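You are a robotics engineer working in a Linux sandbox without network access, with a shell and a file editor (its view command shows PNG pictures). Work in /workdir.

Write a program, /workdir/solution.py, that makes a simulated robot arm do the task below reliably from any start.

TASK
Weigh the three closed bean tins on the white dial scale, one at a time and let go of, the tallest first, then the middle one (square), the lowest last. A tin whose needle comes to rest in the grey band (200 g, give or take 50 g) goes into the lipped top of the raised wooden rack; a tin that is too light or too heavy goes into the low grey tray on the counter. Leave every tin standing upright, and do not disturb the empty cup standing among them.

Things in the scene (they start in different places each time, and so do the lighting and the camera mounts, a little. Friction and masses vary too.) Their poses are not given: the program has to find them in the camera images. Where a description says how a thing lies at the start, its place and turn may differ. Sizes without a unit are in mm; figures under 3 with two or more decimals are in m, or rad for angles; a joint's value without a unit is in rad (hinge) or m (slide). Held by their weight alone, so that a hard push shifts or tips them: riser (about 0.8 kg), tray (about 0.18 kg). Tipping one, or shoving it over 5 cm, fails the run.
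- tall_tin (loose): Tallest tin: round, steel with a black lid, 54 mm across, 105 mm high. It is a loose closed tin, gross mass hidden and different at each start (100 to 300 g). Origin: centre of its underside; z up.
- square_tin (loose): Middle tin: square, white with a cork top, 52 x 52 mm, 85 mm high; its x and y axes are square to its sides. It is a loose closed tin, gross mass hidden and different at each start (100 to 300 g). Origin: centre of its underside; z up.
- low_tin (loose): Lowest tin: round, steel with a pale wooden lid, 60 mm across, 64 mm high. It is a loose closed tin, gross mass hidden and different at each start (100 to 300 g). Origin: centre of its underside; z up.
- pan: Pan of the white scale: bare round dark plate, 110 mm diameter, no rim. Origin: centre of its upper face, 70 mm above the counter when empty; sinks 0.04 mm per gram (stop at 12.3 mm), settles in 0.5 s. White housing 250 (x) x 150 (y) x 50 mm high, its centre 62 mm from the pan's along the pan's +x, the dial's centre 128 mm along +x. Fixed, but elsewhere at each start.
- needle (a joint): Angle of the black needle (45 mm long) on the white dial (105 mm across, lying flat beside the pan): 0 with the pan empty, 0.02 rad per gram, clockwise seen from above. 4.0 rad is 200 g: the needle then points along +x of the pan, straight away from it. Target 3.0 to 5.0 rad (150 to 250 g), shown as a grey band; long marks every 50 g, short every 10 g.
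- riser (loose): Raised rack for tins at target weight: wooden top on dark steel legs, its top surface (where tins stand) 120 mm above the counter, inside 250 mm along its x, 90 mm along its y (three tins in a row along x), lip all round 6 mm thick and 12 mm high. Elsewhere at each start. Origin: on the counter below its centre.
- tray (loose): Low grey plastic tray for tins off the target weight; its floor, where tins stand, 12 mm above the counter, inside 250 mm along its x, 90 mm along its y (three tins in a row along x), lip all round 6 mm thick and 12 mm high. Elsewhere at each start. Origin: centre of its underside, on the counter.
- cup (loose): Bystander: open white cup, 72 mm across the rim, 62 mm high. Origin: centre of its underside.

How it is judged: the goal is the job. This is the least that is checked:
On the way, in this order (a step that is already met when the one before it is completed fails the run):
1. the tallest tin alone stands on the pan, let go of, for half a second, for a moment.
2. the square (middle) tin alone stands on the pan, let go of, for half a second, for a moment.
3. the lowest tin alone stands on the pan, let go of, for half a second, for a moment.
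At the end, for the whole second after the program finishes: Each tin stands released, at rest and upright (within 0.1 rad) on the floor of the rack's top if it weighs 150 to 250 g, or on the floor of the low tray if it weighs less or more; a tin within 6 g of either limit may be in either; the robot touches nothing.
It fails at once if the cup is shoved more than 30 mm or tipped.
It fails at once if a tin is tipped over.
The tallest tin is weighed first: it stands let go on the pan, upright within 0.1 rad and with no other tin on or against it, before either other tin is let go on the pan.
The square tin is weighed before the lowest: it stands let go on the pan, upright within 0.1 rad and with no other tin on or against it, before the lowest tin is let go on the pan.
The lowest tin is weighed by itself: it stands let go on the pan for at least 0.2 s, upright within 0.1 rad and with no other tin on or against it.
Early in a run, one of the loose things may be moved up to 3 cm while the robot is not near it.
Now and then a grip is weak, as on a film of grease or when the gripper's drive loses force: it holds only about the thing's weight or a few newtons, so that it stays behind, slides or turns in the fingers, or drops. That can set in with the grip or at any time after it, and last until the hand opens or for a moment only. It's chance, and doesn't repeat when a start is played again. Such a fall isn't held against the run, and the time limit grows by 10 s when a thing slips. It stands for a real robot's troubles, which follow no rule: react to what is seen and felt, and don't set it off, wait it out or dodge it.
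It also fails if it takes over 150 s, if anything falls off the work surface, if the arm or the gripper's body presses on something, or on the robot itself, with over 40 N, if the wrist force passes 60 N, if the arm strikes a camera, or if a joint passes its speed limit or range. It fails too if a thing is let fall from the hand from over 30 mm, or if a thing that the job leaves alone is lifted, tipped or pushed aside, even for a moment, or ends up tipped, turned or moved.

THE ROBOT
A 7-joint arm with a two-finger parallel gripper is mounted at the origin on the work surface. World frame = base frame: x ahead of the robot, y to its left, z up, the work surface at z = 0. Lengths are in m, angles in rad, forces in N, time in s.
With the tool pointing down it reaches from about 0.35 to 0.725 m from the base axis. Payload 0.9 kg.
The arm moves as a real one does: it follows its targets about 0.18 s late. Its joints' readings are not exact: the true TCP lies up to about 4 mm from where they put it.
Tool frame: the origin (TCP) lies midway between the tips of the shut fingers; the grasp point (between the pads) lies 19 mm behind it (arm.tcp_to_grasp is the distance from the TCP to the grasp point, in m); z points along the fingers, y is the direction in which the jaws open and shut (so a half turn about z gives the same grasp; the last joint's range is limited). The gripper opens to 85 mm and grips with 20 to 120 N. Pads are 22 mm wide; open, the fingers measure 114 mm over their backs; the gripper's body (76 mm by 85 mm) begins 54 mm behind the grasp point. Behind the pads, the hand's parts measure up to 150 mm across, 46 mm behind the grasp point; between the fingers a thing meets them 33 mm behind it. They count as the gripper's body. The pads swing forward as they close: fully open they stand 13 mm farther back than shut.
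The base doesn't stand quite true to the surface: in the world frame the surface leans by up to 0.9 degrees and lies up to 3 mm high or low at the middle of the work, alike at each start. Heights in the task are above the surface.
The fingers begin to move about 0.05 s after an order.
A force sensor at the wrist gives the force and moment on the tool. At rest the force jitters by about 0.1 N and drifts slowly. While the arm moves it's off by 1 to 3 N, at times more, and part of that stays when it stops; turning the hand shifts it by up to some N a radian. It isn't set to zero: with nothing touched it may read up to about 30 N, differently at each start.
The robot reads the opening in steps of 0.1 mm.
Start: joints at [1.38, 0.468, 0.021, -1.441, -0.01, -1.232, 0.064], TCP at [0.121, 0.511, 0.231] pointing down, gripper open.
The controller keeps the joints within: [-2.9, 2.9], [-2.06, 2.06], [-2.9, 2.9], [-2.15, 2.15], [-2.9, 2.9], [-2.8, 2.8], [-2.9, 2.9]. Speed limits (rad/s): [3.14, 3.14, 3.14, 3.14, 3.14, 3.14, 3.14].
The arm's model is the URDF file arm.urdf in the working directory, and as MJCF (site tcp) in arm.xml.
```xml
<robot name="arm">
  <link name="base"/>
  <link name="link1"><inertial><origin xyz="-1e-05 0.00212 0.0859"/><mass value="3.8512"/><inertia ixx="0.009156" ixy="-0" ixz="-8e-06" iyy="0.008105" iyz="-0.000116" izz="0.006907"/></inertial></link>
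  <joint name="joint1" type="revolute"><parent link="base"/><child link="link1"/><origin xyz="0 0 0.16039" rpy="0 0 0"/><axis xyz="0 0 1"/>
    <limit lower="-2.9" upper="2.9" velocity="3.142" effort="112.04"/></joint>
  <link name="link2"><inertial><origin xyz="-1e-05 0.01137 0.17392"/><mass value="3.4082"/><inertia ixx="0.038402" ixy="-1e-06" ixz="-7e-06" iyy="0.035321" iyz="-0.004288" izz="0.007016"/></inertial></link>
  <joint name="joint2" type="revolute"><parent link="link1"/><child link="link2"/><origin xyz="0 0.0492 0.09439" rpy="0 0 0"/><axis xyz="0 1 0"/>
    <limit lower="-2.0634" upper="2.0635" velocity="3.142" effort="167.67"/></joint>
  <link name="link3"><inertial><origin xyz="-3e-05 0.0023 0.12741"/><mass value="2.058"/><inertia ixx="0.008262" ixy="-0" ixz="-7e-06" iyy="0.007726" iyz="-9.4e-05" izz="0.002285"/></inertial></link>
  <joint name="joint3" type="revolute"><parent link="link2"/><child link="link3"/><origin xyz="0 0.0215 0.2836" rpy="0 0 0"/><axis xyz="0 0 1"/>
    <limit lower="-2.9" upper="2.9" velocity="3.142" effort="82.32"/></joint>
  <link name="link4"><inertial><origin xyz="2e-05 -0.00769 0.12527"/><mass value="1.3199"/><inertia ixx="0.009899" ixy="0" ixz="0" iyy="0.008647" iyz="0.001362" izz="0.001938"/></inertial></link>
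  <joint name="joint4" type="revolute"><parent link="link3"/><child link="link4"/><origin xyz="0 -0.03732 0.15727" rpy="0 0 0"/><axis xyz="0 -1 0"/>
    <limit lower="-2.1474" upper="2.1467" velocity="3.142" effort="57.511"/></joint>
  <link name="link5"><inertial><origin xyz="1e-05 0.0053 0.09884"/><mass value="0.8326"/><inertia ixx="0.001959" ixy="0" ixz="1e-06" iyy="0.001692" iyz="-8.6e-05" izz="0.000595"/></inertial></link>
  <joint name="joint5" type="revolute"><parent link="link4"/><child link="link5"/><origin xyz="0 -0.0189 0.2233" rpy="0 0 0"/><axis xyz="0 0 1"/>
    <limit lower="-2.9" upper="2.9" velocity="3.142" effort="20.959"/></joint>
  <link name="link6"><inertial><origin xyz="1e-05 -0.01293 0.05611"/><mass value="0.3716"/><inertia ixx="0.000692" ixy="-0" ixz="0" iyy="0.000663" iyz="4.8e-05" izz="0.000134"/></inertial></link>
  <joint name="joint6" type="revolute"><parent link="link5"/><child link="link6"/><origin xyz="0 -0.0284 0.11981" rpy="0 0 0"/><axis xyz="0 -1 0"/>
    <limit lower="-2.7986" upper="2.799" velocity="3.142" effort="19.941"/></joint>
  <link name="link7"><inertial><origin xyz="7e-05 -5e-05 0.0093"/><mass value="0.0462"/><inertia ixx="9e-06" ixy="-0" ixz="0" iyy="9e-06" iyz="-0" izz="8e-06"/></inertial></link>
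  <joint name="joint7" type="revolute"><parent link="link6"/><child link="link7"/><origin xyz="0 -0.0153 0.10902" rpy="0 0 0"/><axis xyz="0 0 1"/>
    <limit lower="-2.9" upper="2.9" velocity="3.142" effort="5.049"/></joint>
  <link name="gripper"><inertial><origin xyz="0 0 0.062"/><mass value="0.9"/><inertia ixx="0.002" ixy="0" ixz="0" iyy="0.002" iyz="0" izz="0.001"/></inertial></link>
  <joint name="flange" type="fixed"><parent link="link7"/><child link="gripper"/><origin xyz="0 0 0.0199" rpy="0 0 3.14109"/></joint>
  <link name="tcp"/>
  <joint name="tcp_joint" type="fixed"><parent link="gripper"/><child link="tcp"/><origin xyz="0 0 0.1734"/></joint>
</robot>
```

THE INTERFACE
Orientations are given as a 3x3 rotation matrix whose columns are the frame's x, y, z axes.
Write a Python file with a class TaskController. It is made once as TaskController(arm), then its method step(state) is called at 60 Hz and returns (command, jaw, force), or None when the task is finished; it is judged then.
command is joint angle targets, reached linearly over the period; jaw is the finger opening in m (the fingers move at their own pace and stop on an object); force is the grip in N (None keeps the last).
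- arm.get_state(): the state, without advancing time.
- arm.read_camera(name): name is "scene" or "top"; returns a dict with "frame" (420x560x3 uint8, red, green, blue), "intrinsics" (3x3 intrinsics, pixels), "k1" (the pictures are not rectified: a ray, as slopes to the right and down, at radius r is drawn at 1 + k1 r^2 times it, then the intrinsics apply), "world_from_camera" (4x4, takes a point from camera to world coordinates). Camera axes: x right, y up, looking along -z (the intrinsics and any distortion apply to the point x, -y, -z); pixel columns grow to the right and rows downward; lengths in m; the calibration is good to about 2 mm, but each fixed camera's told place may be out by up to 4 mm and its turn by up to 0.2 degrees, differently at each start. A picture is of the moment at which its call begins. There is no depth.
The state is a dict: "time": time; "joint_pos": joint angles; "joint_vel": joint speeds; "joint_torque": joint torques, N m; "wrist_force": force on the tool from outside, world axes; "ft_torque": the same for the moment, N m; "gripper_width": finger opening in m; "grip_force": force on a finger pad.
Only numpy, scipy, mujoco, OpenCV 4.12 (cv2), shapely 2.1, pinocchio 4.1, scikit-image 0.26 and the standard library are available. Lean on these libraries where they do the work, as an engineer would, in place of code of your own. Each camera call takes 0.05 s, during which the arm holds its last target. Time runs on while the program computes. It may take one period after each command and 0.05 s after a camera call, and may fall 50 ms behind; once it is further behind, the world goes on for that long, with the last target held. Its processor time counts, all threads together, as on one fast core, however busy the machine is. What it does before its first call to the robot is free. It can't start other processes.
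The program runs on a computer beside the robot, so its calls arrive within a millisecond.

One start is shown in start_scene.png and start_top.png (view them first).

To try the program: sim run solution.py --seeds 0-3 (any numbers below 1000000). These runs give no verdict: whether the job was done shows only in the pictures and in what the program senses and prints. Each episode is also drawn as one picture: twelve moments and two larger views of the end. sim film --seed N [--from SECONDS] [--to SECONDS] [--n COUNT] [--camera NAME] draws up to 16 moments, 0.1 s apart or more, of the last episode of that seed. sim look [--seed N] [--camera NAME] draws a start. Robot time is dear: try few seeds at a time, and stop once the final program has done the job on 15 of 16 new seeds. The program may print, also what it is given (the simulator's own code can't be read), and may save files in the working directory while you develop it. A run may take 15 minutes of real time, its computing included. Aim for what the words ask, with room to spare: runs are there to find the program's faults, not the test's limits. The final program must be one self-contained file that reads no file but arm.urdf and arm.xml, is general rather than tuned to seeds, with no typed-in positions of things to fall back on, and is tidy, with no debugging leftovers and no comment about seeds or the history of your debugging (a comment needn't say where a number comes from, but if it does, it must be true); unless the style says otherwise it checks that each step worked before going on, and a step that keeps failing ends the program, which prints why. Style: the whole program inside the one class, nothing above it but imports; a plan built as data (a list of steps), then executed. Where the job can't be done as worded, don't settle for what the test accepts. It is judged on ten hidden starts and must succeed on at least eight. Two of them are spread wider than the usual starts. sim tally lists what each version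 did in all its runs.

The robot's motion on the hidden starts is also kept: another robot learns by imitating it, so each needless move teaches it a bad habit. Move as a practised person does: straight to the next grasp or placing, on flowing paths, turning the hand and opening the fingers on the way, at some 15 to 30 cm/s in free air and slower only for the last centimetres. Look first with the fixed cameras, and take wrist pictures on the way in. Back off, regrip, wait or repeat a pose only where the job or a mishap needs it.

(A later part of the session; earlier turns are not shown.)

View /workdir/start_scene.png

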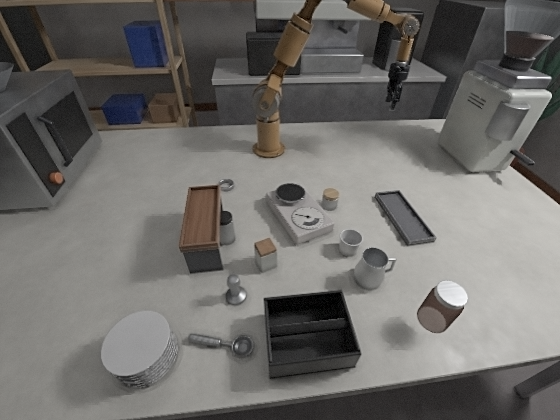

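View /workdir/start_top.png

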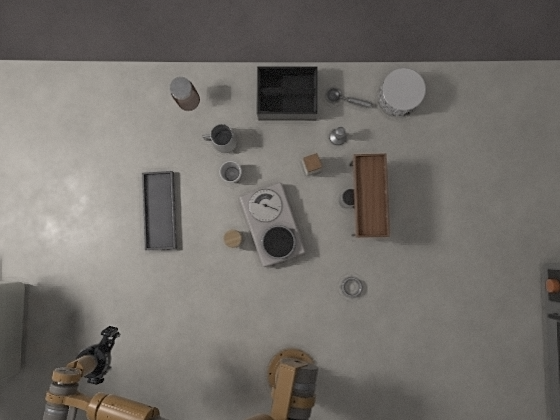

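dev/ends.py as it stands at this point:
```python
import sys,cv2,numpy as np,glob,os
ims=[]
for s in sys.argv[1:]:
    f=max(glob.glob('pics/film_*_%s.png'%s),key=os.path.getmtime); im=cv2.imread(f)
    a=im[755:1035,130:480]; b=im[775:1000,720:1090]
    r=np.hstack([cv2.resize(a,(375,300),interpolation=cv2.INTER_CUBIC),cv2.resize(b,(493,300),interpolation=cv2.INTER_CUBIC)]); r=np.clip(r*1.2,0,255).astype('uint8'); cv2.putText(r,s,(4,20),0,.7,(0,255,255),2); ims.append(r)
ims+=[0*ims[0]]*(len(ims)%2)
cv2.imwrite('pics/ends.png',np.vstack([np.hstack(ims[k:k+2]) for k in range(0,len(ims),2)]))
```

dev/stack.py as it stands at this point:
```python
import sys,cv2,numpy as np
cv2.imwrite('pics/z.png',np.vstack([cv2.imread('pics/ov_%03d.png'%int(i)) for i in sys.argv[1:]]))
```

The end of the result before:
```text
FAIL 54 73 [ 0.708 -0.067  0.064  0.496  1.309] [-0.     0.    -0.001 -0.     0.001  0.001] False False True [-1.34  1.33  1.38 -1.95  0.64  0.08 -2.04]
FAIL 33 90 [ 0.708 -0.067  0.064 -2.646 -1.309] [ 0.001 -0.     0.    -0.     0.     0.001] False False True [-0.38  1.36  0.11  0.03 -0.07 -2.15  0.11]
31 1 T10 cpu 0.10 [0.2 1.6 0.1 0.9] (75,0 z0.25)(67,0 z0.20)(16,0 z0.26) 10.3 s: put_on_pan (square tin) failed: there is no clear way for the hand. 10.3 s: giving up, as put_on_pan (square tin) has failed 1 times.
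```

```bash
cd /workdir; awk 'length>120' solution.py; md5sum solution.py; OMP_NUM_THREADS=1 sim run solution.py --seeds 2003 2>&1; sim film --seed 2003 --from 24 --to 38 --n 16 --camera scene
```

```text
649ac12f3f69b5041a15ad19a5f49462  solution.py
seed 2003: ran (43.7 s, 0.82 s of it while the program computed)
  peaks (forces smoothed over 0.04 s; joint_speed as a share of its limit): {'wrist_N': 15.42, 'joint_speed': 0.48}
  printed:
    4.3 s: square has moved by 22 mm.
    8.6 s: the tall tin weighs 109 g and goes into the tray.
    20.1 s: the square tin weighs 188 g and goes into the rack.
    29.1 s: put_on_pan (low tin) failed: the grip gave way as the tin was lifted.
    30.4 s: put_on_pan (low tin) failed: the grip gave way as the tin was lifted.
    36.6 s: the low tin weighs 225 g and goes into the rack.
    42.1 s: all three tins are weighed and seen standing in their places.
seed 2003 drawn, picture: /workdir/pics/film_77_2003.png
1 run
picture: /workdir/pics/part_9_2003.png
```

View /workdir/pics/part_9_2003.png

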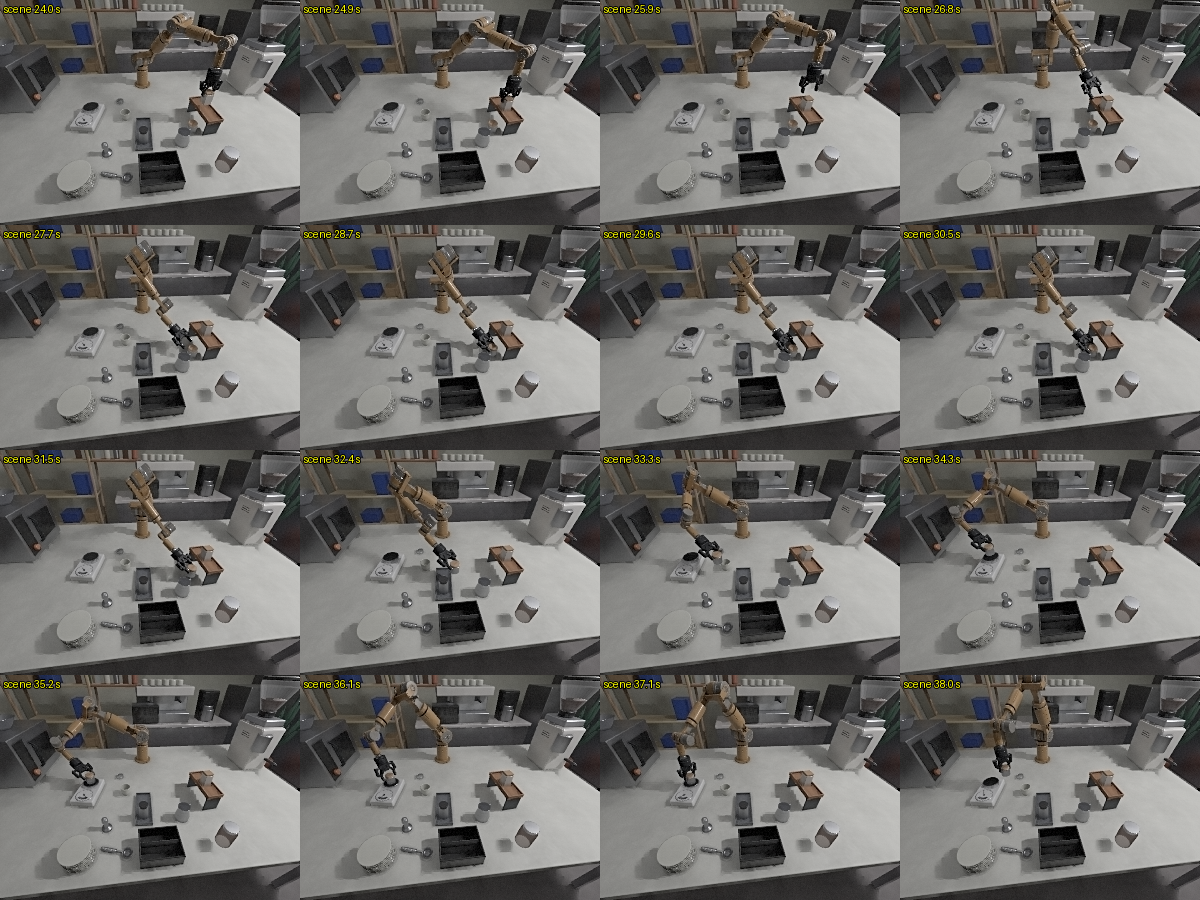

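```bash
cd /workdir; OMP_NUM_THREADS=1 sim run dev/logged.py --seeds 2003 2>&1 | cut -c1-160; python - <<'E'
import pickle,glob,os,numpy as np
D=pickle.load(open(max(glob.glob('logs/*.pkl'),key=os.path.getmtime),'rb'))
runs=[];prev=None
for s,o,doing,h,_ in D['log']:
    if doing=='carry':
        if prev!='carry': runs.append([])
        runs[-1].append((s['time'],s['grip_force'],s['gripper_width']))
    prev=doing
for r in runs:
    r=np.array(r); print('t %.1f-%.1f force first %.1f min %.1f max %.1f width range %.1f mm'%(r[0,0],r[-1,0],r[0,1],r[:,1].min(),r[:,1].max(),np.ptp(r[:,2])*1e3))
E
```

```text
seed 2003: ran (41.38 s, 0.89 s of it while the program computed)
  peaks (forces smoothed over 0.04 s; joint_speed as a share of its limit): {'wrist_N': 15.57, 'joint_speed': 0.48}
  printed:
    4.5 s: square has moved by 22 mm.
      MOVED square 4.5 ['top', 'scene'] [-21.  -3.   7.]
    8.9 s: the tall tin weighs 109 g and goes into the tray.
    20.3 s: the square tin weighs 188 g and goes into the rack.
    34.3 s: the low tin weighs 225 g and goes into the rack.
    39.8 s: all three tins are weighed and seen standing in their places.
    log /workdir/logs/229516467.pkl t111/0.15 s111/0.23 t109/0.30 s107/0.14 t189/0.15 s189/0.21 t188/0.22 s188/0.19 t225/0.34 s227/0.04 t225/0.27 s228/0.03
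seed 2003 drawn, picture: /workdir/pics/film_78_2003.png
1 run
t 4.9-7.6 force first 33.1 min 32.3 max 33.1 width range 0.0 mm
t 9.4-12.4 force first 37.2 min 37.2 max 37.2 width range 0.0 mm
t 15.3-19.0 force first 33.8 min 31.8 max 33.8 width range 0.0 mm
t 20.8-25.0 force first 37.8 min 37.5 max 37.8 width range 0.0 mm
t 28.6-32.7 force first 36.3 min 36.0 max 36.5 width range 0.0 mm
t 34.7-38.8 force first 37.8 min 37.6 max 37.8 width range 0.0 mm
```

```bash
cd /workdir; md5sum solution.py; OMP_NUM_THREADS=1 sim run solution.py --seeds 3000-3005 2>&1 | grep -v drawn | tee logs/final1.txt; python dev/ends.py 3000 3001 3002 3003 3004 3005
```

View /workdir/pics/ends.png

```text
649ac12f3f69b5041a15ad19a5f49462  solution.py
seed 3000: ran (39.47 s, 0.5 s of it while the program computed)
  peaks (forces smoothed over 0.04 s; joint_speed as a share of its limit): {'wrist_N': 23.31, 'joint_speed': 0.28}
  printed:
    3.2 s: rack has moved by 17 mm.
    8.5 s: the tall tin weighs 229 g and goes into the rack.
    21.1 s: the square tin weighs 222 g and goes into the rack.
    33.6 s: the low tin weighs 149 g and goes into the tray.
    37.9 s: all three tins are weighed and seen standing in their places.
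seed 3001: ran (33.67 s, 0.61 s of it while the program computed)
  peaks (forces smoothed over 0.04 s; joint_speed as a share of its limit): {'wrist_N': 16.65, 'joint_speed': 0.33}
  printed:
    3.4 s: square has moved by 29 mm.
    7.2 s: the tall tin weighs 239 g and goes into the rack.
    18.9 s: the square tin weighs 293 g and goes into the tray.
    28.0 s: the low tin weighs 195 g and goes into the rack.
    32.1 s: all three tins are weighed and seen standing in their places.
seed 3002: ran (39.24 s, 0.53 s of it while the program computed)
  peaks (forces smoothed over 0.04 s; joint_speed as a share of its limit): {'wrist_N': 16.03, 'joint_speed': 0.36}
  printed:
    4.4 s: tray has moved by 24 mm.
    8.6 s: the tall tin weighs 185 g and goes into the rack.
    21.2 s: the square tin weighs 279 g and goes into the tray.
    32.6 s: the low tin weighs 256 g and goes into the tray.
    37.6 s: all three tins are weighed and seen standing in their places.
seed 3003: ran (36.53 s, 0.2 s of it while the program computed)
  peaks (forces smoothed over 0.04 s; joint_speed as a share of its limit): {'wrist_N': 16.61, 'joint_speed': 0.35}
  printed:
    4.2 s: tray has moved by 23 mm.
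    8.4 s: the tall tin weighs 256 g and goes into the tray.
    9.2 s: shelve (tall tin) failed: the grip gave way as the tin was lifted.
    15.2 s: put_on_pan (square tin) failed: the grip gave way as the tin was lifted.
    16.0 s: put_on_pan (square tin) failed: the grip gave way as the tin was lifted.
    19.8 s: the square tin weighs 280 g and goes into the tray.
    30.5 s: the low tin weighs 222 g and goes into the rack.
    34.9 s: all three tins are weighed and seen standing in their places.
seed 3004: ran (36.0 s, 0.5 s of it while the program computed)
  peaks (forces smoothed over 0.04 s; joint_speed as a share of its limit): {'wrist_N': 22.09, 'joint_speed': 0.3}
  printed:
    3.5 s: tray has moved by 29 mm.
    7.6 s: the tall tin weighs 279 g and goes into the tray.
    14.6 s: put_on_pan (square tin) failed: the grip gave way as the tin was lifted.
    18.8 s: the square tin weighs 231 g and goes into the rack.
    29.2 s: the low tin weighs 200 g and goes into the rack.
    34.4 s: all three tins are weighed and seen standing in their places.
seed 3005: ran (31.64 s, 0.42 s of it while the program computed)
  peaks (forces smoothed over 0.04 s; joint_speed as a share of its limit): {'wrist_N': 15.95, 'joint_speed': 0.27}
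  printed:
    3.0 s: tray has moved by 16 mm.
    7.6 s: the tall tin weighs 112 g and goes into the tray.
    16.2 s: the square tin weighs 267 g and goes into the tray.
    26.0 s: the low tin weighs 112 g and goes into the tray.
    30.0 s: all three tins are weighed and seen standing in their places.
6 run
```

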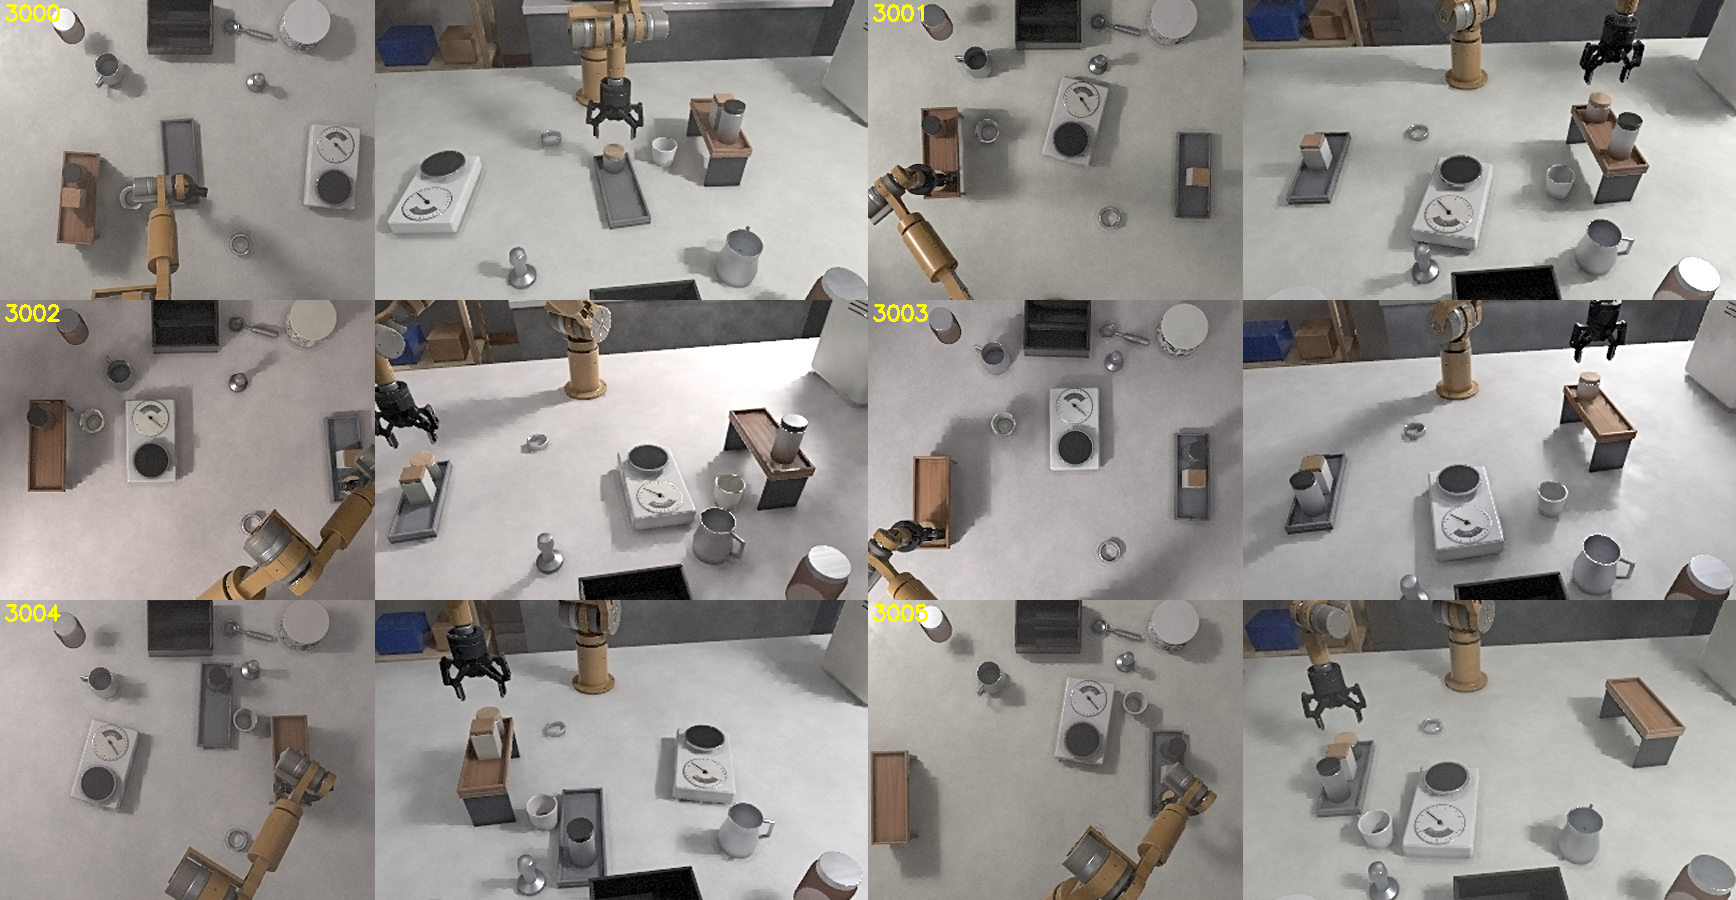

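```bash
cd /workdir; OMP_NUM_THREADS=1 sim run solution.py --seeds 3006-3010 2>&1 | grep -v drawn | tee logs/final2.txt; python dev/ends.py 3006 3007 3008 3009 3010
```

View /workdir/pics/ends.png

```text
seed 3006: ran (35.78 s, 0.47 s of it while the program computed)
  peaks (forces smoothed over 0.04 s; joint_speed as a share of its limit): {'wrist_N': 22.5, 'joint_speed': 0.3}
  printed:
    4.2 s: tray has moved by 16 mm.
    8.2 s: the tall tin weighs 123 g and goes into the tray.
    18.2 s: the square tin weighs 229 g and goes into the rack.
    29.2 s: the low tin weighs 280 g and goes into the tray.
    30.5 s: the grip is giving way; squeezing harder.
    34.2 s: all three tins are weighed and seen standing in their places.
seed 3007: ran (38.08 s, 0.45 s of it while the program computed)
  peaks (forces smoothed over 0.04 s; joint_speed as a share of its limit): {'wrist_N': 18.47, 'joint_speed': 0.46}
  printed:
    3.1 s: tray has moved by 28 mm.
    3.9 s: put_on_pan (tall tin) failed: the grip gave way as the tin was lifted.
    8.2 s: the tall tin weighs 277 g and goes into the tray.
    20.5 s: the square tin weighs 135 g and goes into the tray.
    32.5 s: the low tin weighs 178 g and goes into the rack.
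    36.5 s: all three tins are weighed and seen standing in their places.
seed 3008: ran (36.81 s, 0.53 s of it while the program computed)
  peaks (forces smoothed over 0.04 s; joint_speed as a share of its limit): {'wrist_N': 22.07, 'joint_speed': 0.25}
  printed:
    4.6 s: rack has moved by 19 mm.
    10.4 s: the tall tin weighs 189 g and goes into the rack.
    19.6 s: the square tin weighs 219 g and goes into the rack.
    30.8 s: the low tin weighs 211 g and goes into the rack.
    35.2 s: all three tins are weighed and seen standing in their places.
seed 3009: ran (41.95 s, 0.55 s of it while the program computed)
  peaks (forces smoothed over 0.04 s; joint_speed as a share of its limit): {'wrist_N': 15.83, 'joint_speed': 0.29}
  printed:
    3.5 s: tall has moved by 24 mm.
    9.6 s: the tall tin weighs 288 g and goes into the tray.
    22.0 s: the square tin weighs 215 g and goes into the rack.
    22.8 s: shelve (square tin) failed: the grip gave way as the tin was lifted.
    34.5 s: the low tin weighs 289 g and goes into the tray.
    40.4 s: all three tins are weighed and seen standing in their places.
seed 3010: ran (39.45 s, 0.48 s of it while the program computed)
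  peaks (forces smoothed over 0.04 s; joint_speed as a share of its limit): {'wrist_N': 23.91, 'joint_speed': 0.39}
  printed:
    8.3 s: square has moved by 29 mm.
    8.9 s: the tall tin weighs 103 g and goes into the tray.
    20.9 s: the square tin weighs 245 g and goes into the rack.
    21.9 s: shelve (square tin) failed: the grip gave way as the tin was lifted.
    32.5 s: the low tin weighs 289 g and goes into the tray.
    37.9 s: all three tins are weighed and seen standing in their places.
5 run
```

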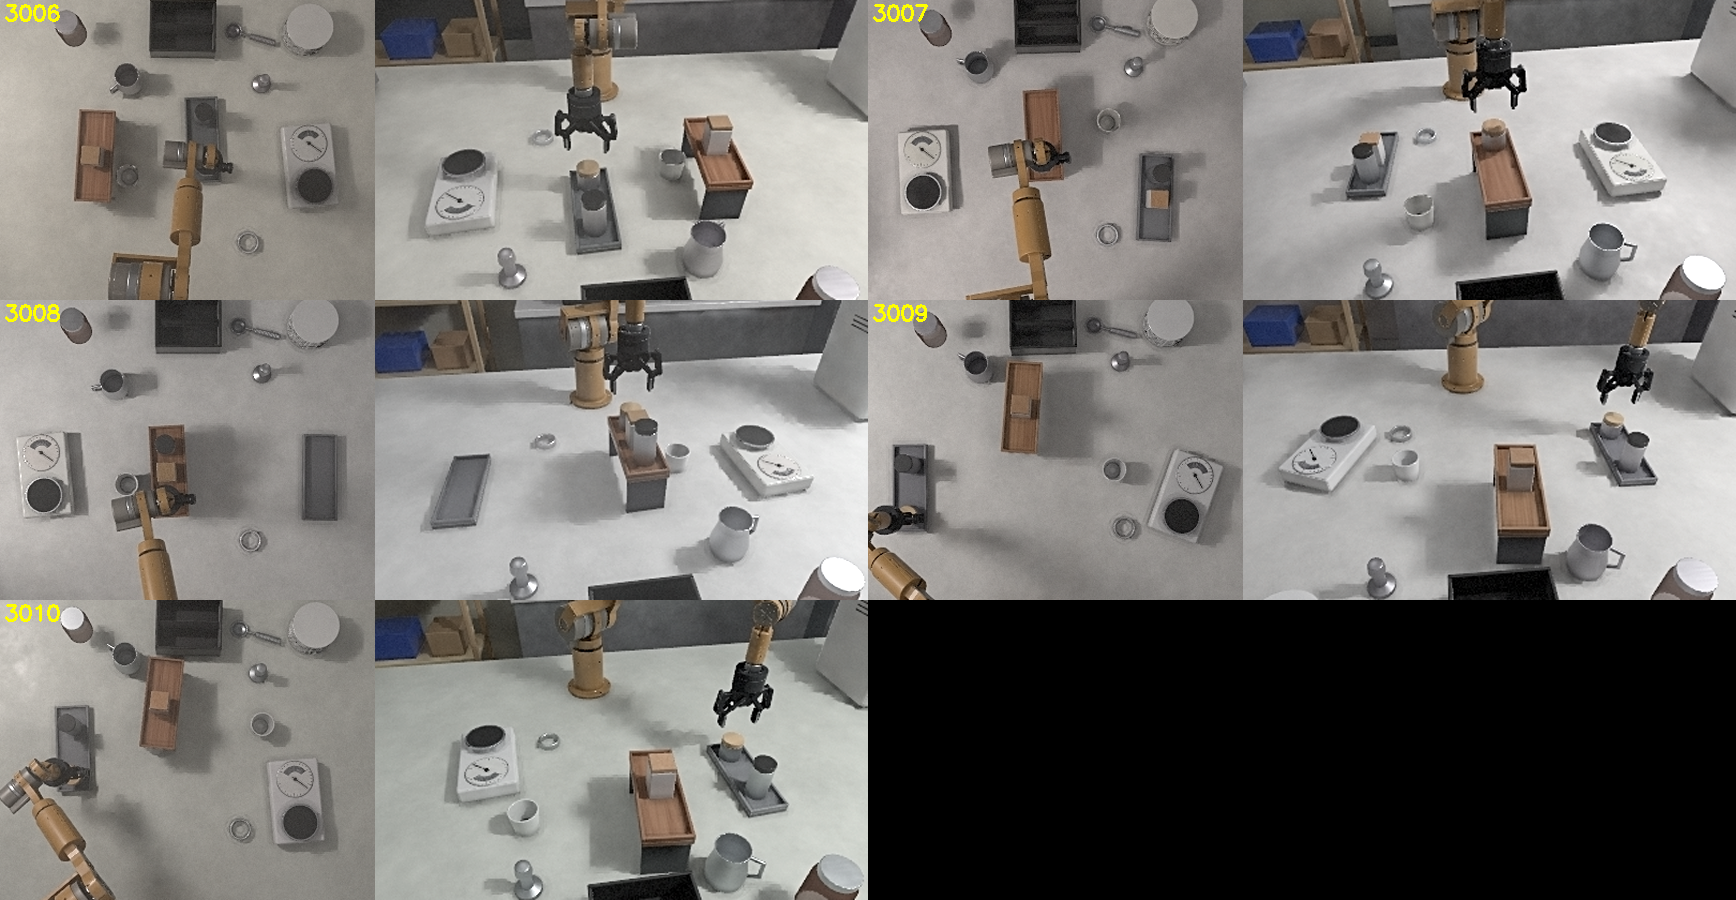

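```bash
cd /workdir; OMP_NUM_THREADS=1 sim run solution.py --seeds 3011-3015 2>&1 | grep -v drawn | tee logs/final3.txt; python dev/ends.py 3011 3012 3013 3014 3015
```

View /workdir/pics/ends.png

```text
seed 3011: ran (36.71 s, 0.44 s of it while the program computed)
  peaks (forces smoothed over 0.04 s; joint_speed as a share of its limit): {'wrist_N': 15.0, 'joint_speed': 0.3}
  printed:
    3.6 s: tall has moved by 15 mm.
    6.9 s: the grip is giving way; squeezing harder.
    8.3 s: the tall tin weighs 230 g and goes into the rack.
    9.8 s: shelve (tall tin) failed: the grip gave way as the tin was lifted.
    19.8 s: the square tin weighs 201 g and goes into the rack.
    31.2 s: the low tin weighs 290 g and goes into the tray.
    35.1 s: all three tins are weighed and seen standing in their places.
seed 3012: ran (35.48 s, 0.36 s of it while the program computed)
  peaks (forces smoothed over 0.04 s; joint_speed as a share of its limit): {'wrist_N': 15.09, 'joint_speed': 0.49}
  printed:
    3.4 s: rack has moved by 22 mm.
    7.4 s: the tall tin weighs 185 g and goes into the rack.
    17.3 s: the square tin weighs 156 g and goes into the rack.
    28.3 s: the low tin weighs 187 g and goes into the rack.
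    29.2 s: shelve (low tin) failed: the grip gave way as the tin was lifted.
    33.9 s: all three tins are weighed and seen standing in their places.
seed 3013: ran (35.47 s, 0.37 s of it while the program computed)
  peaks (forces smoothed over 0.04 s; joint_speed as a share of its limit): {'wrist_N': 15.19, 'joint_speed': 0.3}
  printed:
    4.5 s: low has moved by 30 mm.
    9.2 s: the tall tin weighs 132 g and goes into the tray.
    10.0 s: shelve (tall tin) failed: the grip gave way as the tin was lifted.
    19.3 s: the square tin weighs 140 g and goes into the tray.
    29.6 s: the low tin weighs 139 g and goes into the tray.
    33.9 s: all three tins are weighed and seen standing in their places.
seed 3014: ran (33.46 s, 0.42 s of it while the program computed)
  peaks (forces smoothed over 0.04 s; joint_speed as a share of its limit): {'wrist_N': 24.87, 'joint_speed': 0.22}
  printed:
    3.4 s: low has moved by 25 mm.
    7.6 s: the tall tin weighs 284 g and goes into the tray.
    18.0 s: the square tin weighs 106 g and goes into the tray.
    27.9 s: the low tin weighs 270 g and goes into the tray.
    31.9 s: all three tins are weighed and seen standing in their places.
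seed 3015: ran (37.38 s, 0.33 s of it while the program computed)
  peaks (forces smoothed over 0.04 s; joint_speed as a share of its limit): {'wrist_N': 12.72, 'joint_speed': 0.46}
  printed:
    6.9 s: square has moved by 24 mm.
    7.2 s: the tall tin weighs 256 g and goes into the tray.
    20.2 s: the square tin weighs 236 g and goes into the rack.
    31.7 s: the low tin weighs 235 g and goes into the rack.
    35.8 s: all three tins are weighed and seen standing in their places.
5 run
```

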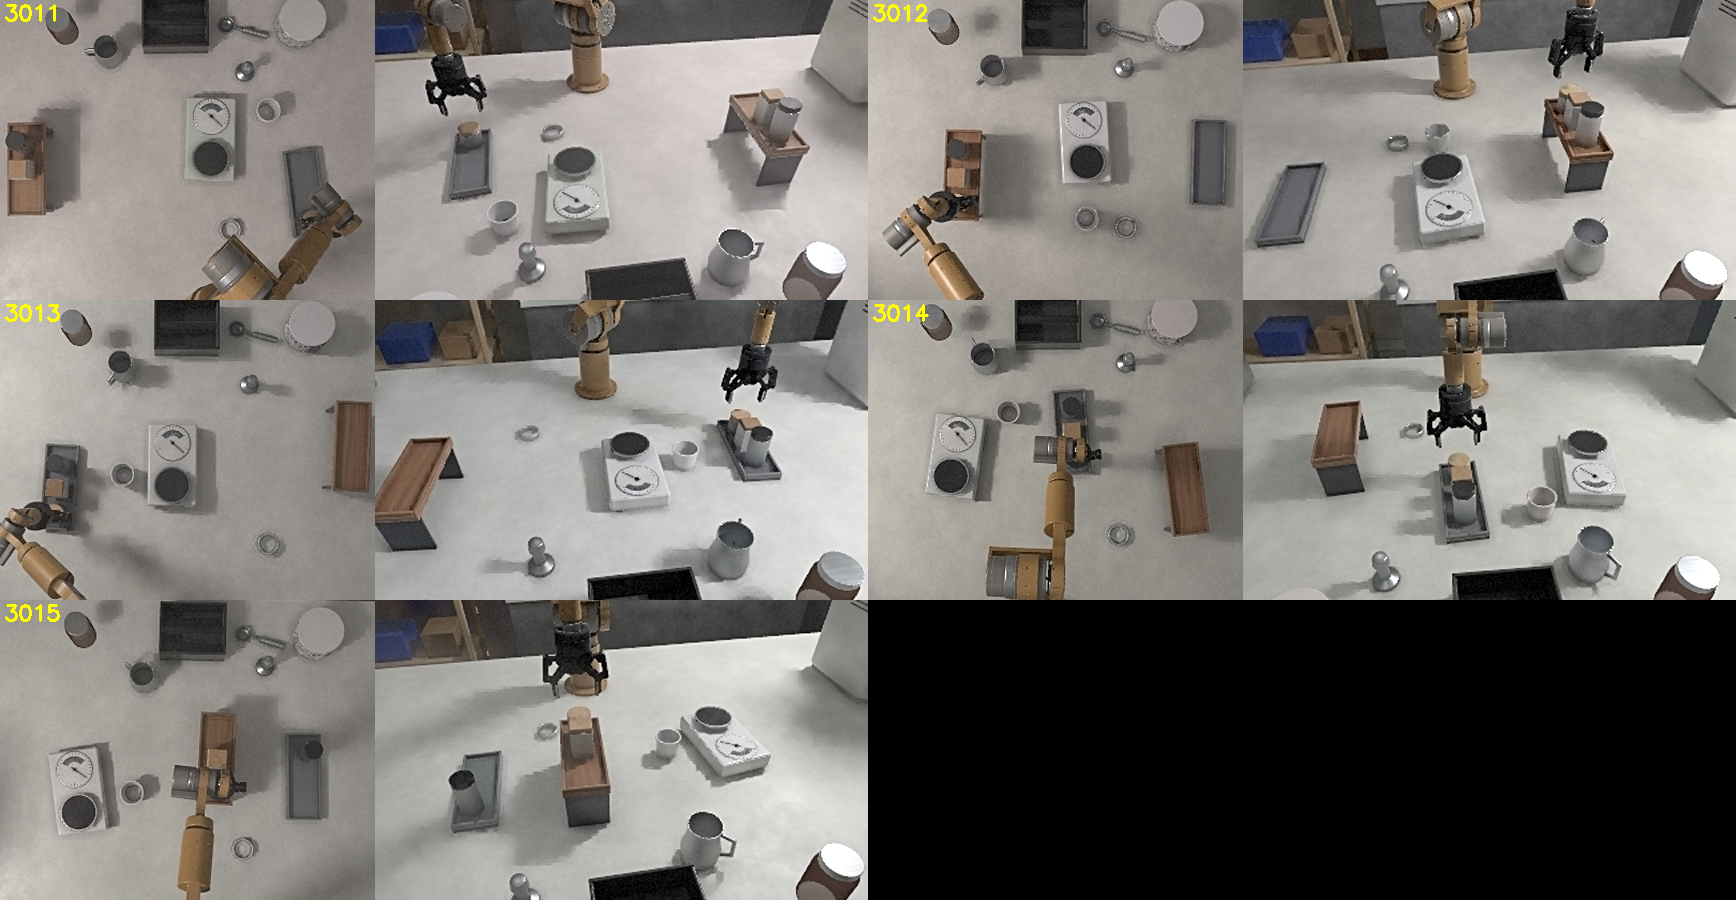

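```bash
cd /workdir; python - <<'E'
import cv2,glob,os,numpy as np
t=[]
for s in range(3000,3016):
    im=cv2.imread(max(glob.glob('pics/film_*_%d.png'%s),key=os.path.getmtime))
    a,b=(cv2.cvtColor(x,cv2.COLOR_BGR2GRAY)[65:205,40:270] for x in (im[0:225,0:300],im[450:675,900:1200]))
    o=cv2.resize(np.dstack([b,b,a]),None,fx=2,fy=2,interpolation=cv2.INTER_CUBIC); cv2.putText(o,str(s),(4,18),0,.6,(0,255,255),2); t.append(o)
cv2.imwrite('pics/z.png',np.vstack([np.hstack(t[k:k+4]) for k in range(0,16,4)]))
E
sim tally | tail -30; md5sum solution.py; wc -l solution.py; grep -n -i -E "seed|debug|todo|open\(|print\(" solution.py; cat logs/final?.txt | grep -c "gave way"; cat logs/final?.txt | grep -c "giving way"; python - <<'E'
import ast
t=ast.parse(open('/workdir/solution.py').read()); print([type(n).__name__ for n in t.body])
src=open('/workdir/solution.py').read()
print([f.name for f in t.body[-1].body if isinstance(f,ast.FunctionDef) and src.count(f.name)<2])
E
```

View /workdir/pics/z.png

```text
versions 1-2: 38 runs
version 3, dev/logged.py: 4 runs, on seeds 0,2-4; peak wrist force 26 N, highest fall 0 mm, largest shift of a thing to be left alone 0 mm
version 4, dev/droptest.py: 1 runs, on seeds 1; peak wrist force 12 N, highest fall 60 mm, largest shift of a thing to be left alone 0 mm
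version 5, dev/logged.py: 6 runs, on seeds 0,4-8; peak wrist force 23 N, highest fall 0 mm, largest shift of a thing to be left alone 0 mm
version 6, dev/probetest.py: 1 runs, on seeds 7; peak wrist force 15 N, highest fall 0 mm, largest shift of a thing to be left alone 0 mm
version 7, dev/logged.py: 4 runs, on seeds 109,133,150,188; peak wrist force 21 N, highest fall 0 mm, largest shift of a thing to be left alone 0 mm
version 8, dev/droptest.py: 2 runs, on seeds 1,6; peak wrist force 22 N, highest fall 62 mm, largest shift of a thing to be left alone 0 mm
version 9, dev/droptest.py: 1 runs, on seeds 6; peak wrist force 21 N, highest fall 52 mm, largest shift of a thing to be left alone 0 mm
version 10, solution.py: 10 runs, on seeds 1000-1009; peak wrist force 26 N, highest fall 0 mm, largest shift of a thing to be left alone 0 mm
version 11, dev/logged.py: 3 runs, on seeds 1005-1006,1009; peak wrist force 25 N, highest fall 0 mm, largest shift of a thing to be left alone 0 mm
version 12, solution.py: 6 runs, on seeds 2000-2005; peak wrist force 18 N, highest fall 0 mm, largest shift of a thing to be left alone 0 mm
version 13, solution.py as it stands: 17 runs, on seeds 2003,3000-3015; peak wrist force 25 N, highest fall 0 mm, largest shift of a thing to be left alone 0 mm
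version 14, dev/logged.py: 1 runs, on seeds 2003; peak wrist force 16 N, highest fall 0 mm, largest shift of a thing to be left alone 0 mm
649ac12f3f69b5041a15ad19a5f49462  solution.py
1204 solution.py
76:        print(f"{self.state['time']:.1f} s: {news}.")
10
2
['ImportFrom', 'ImportFrom', 'ImportFrom', 'Import', 'Import', 'Import', 'Import', 'ImportFrom', 'ImportFrom', 'ImportFrom', 'ImportFrom', 'ClassDef']
['__init__']
```

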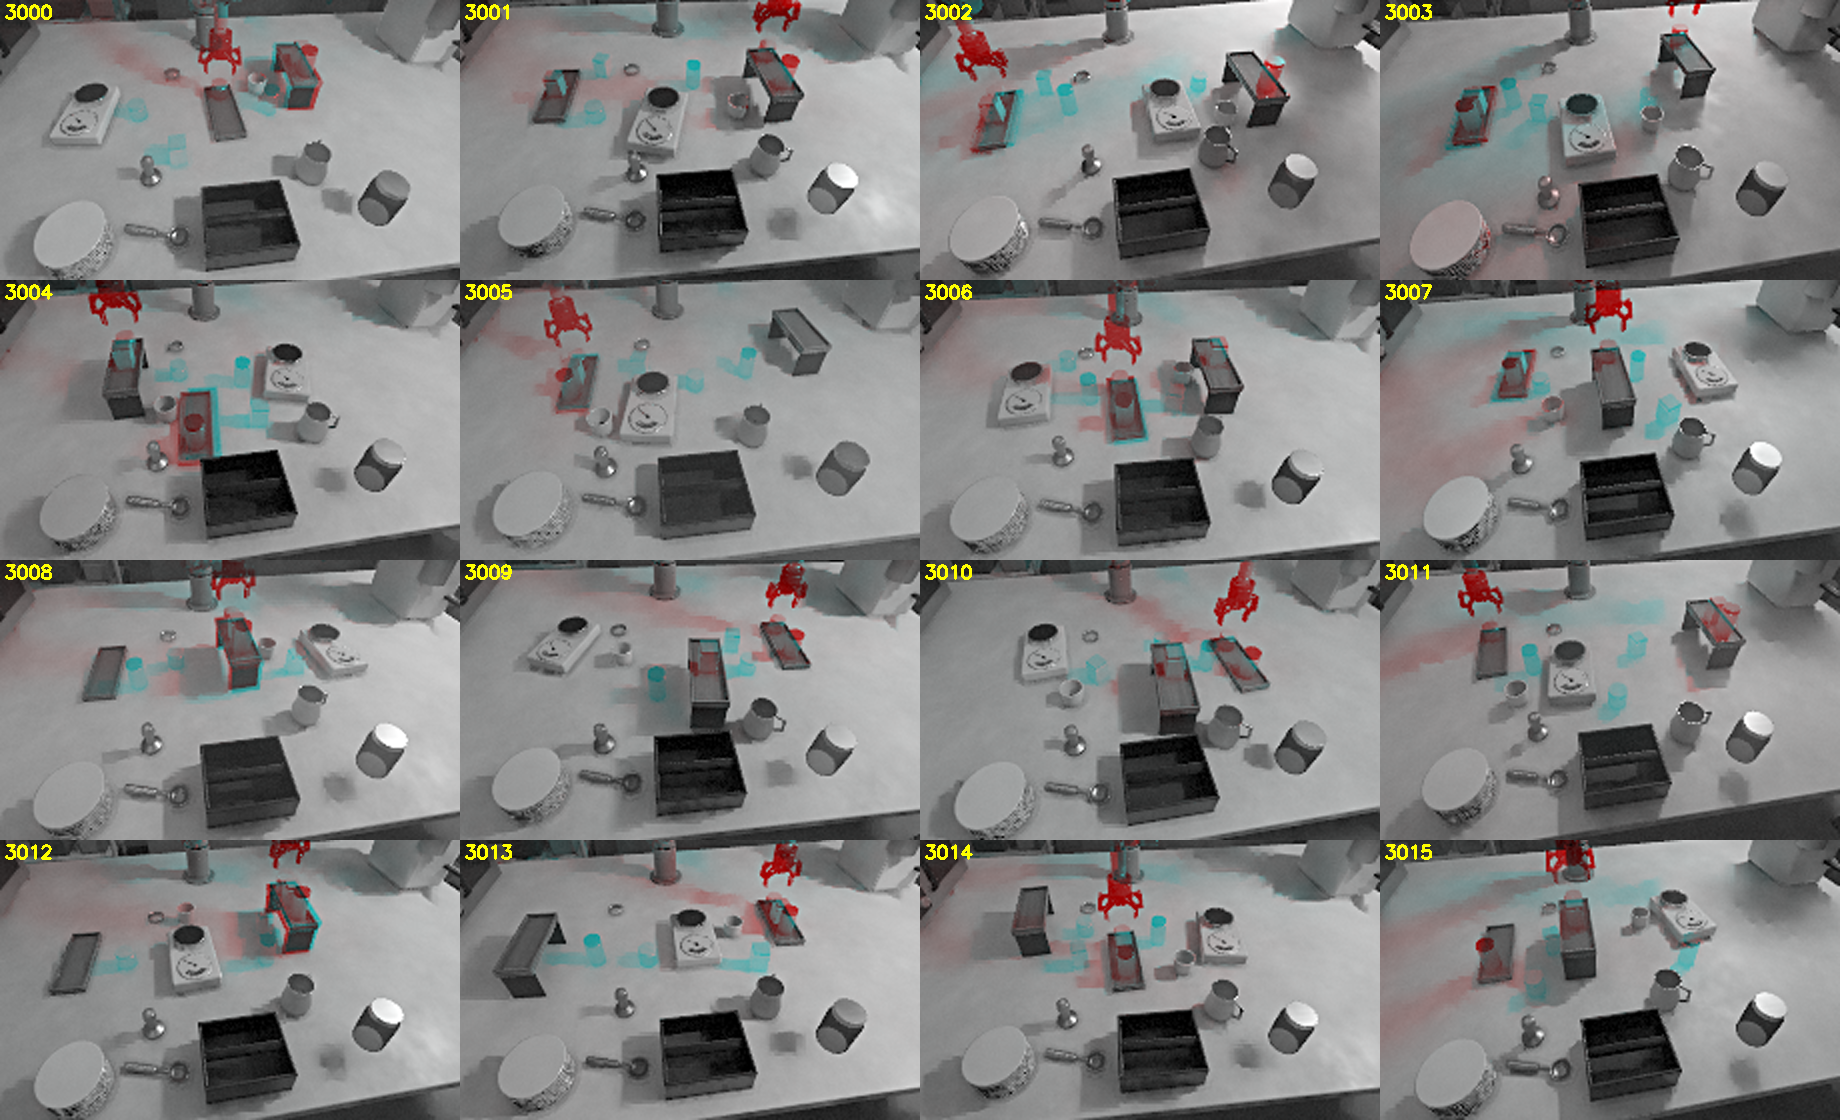

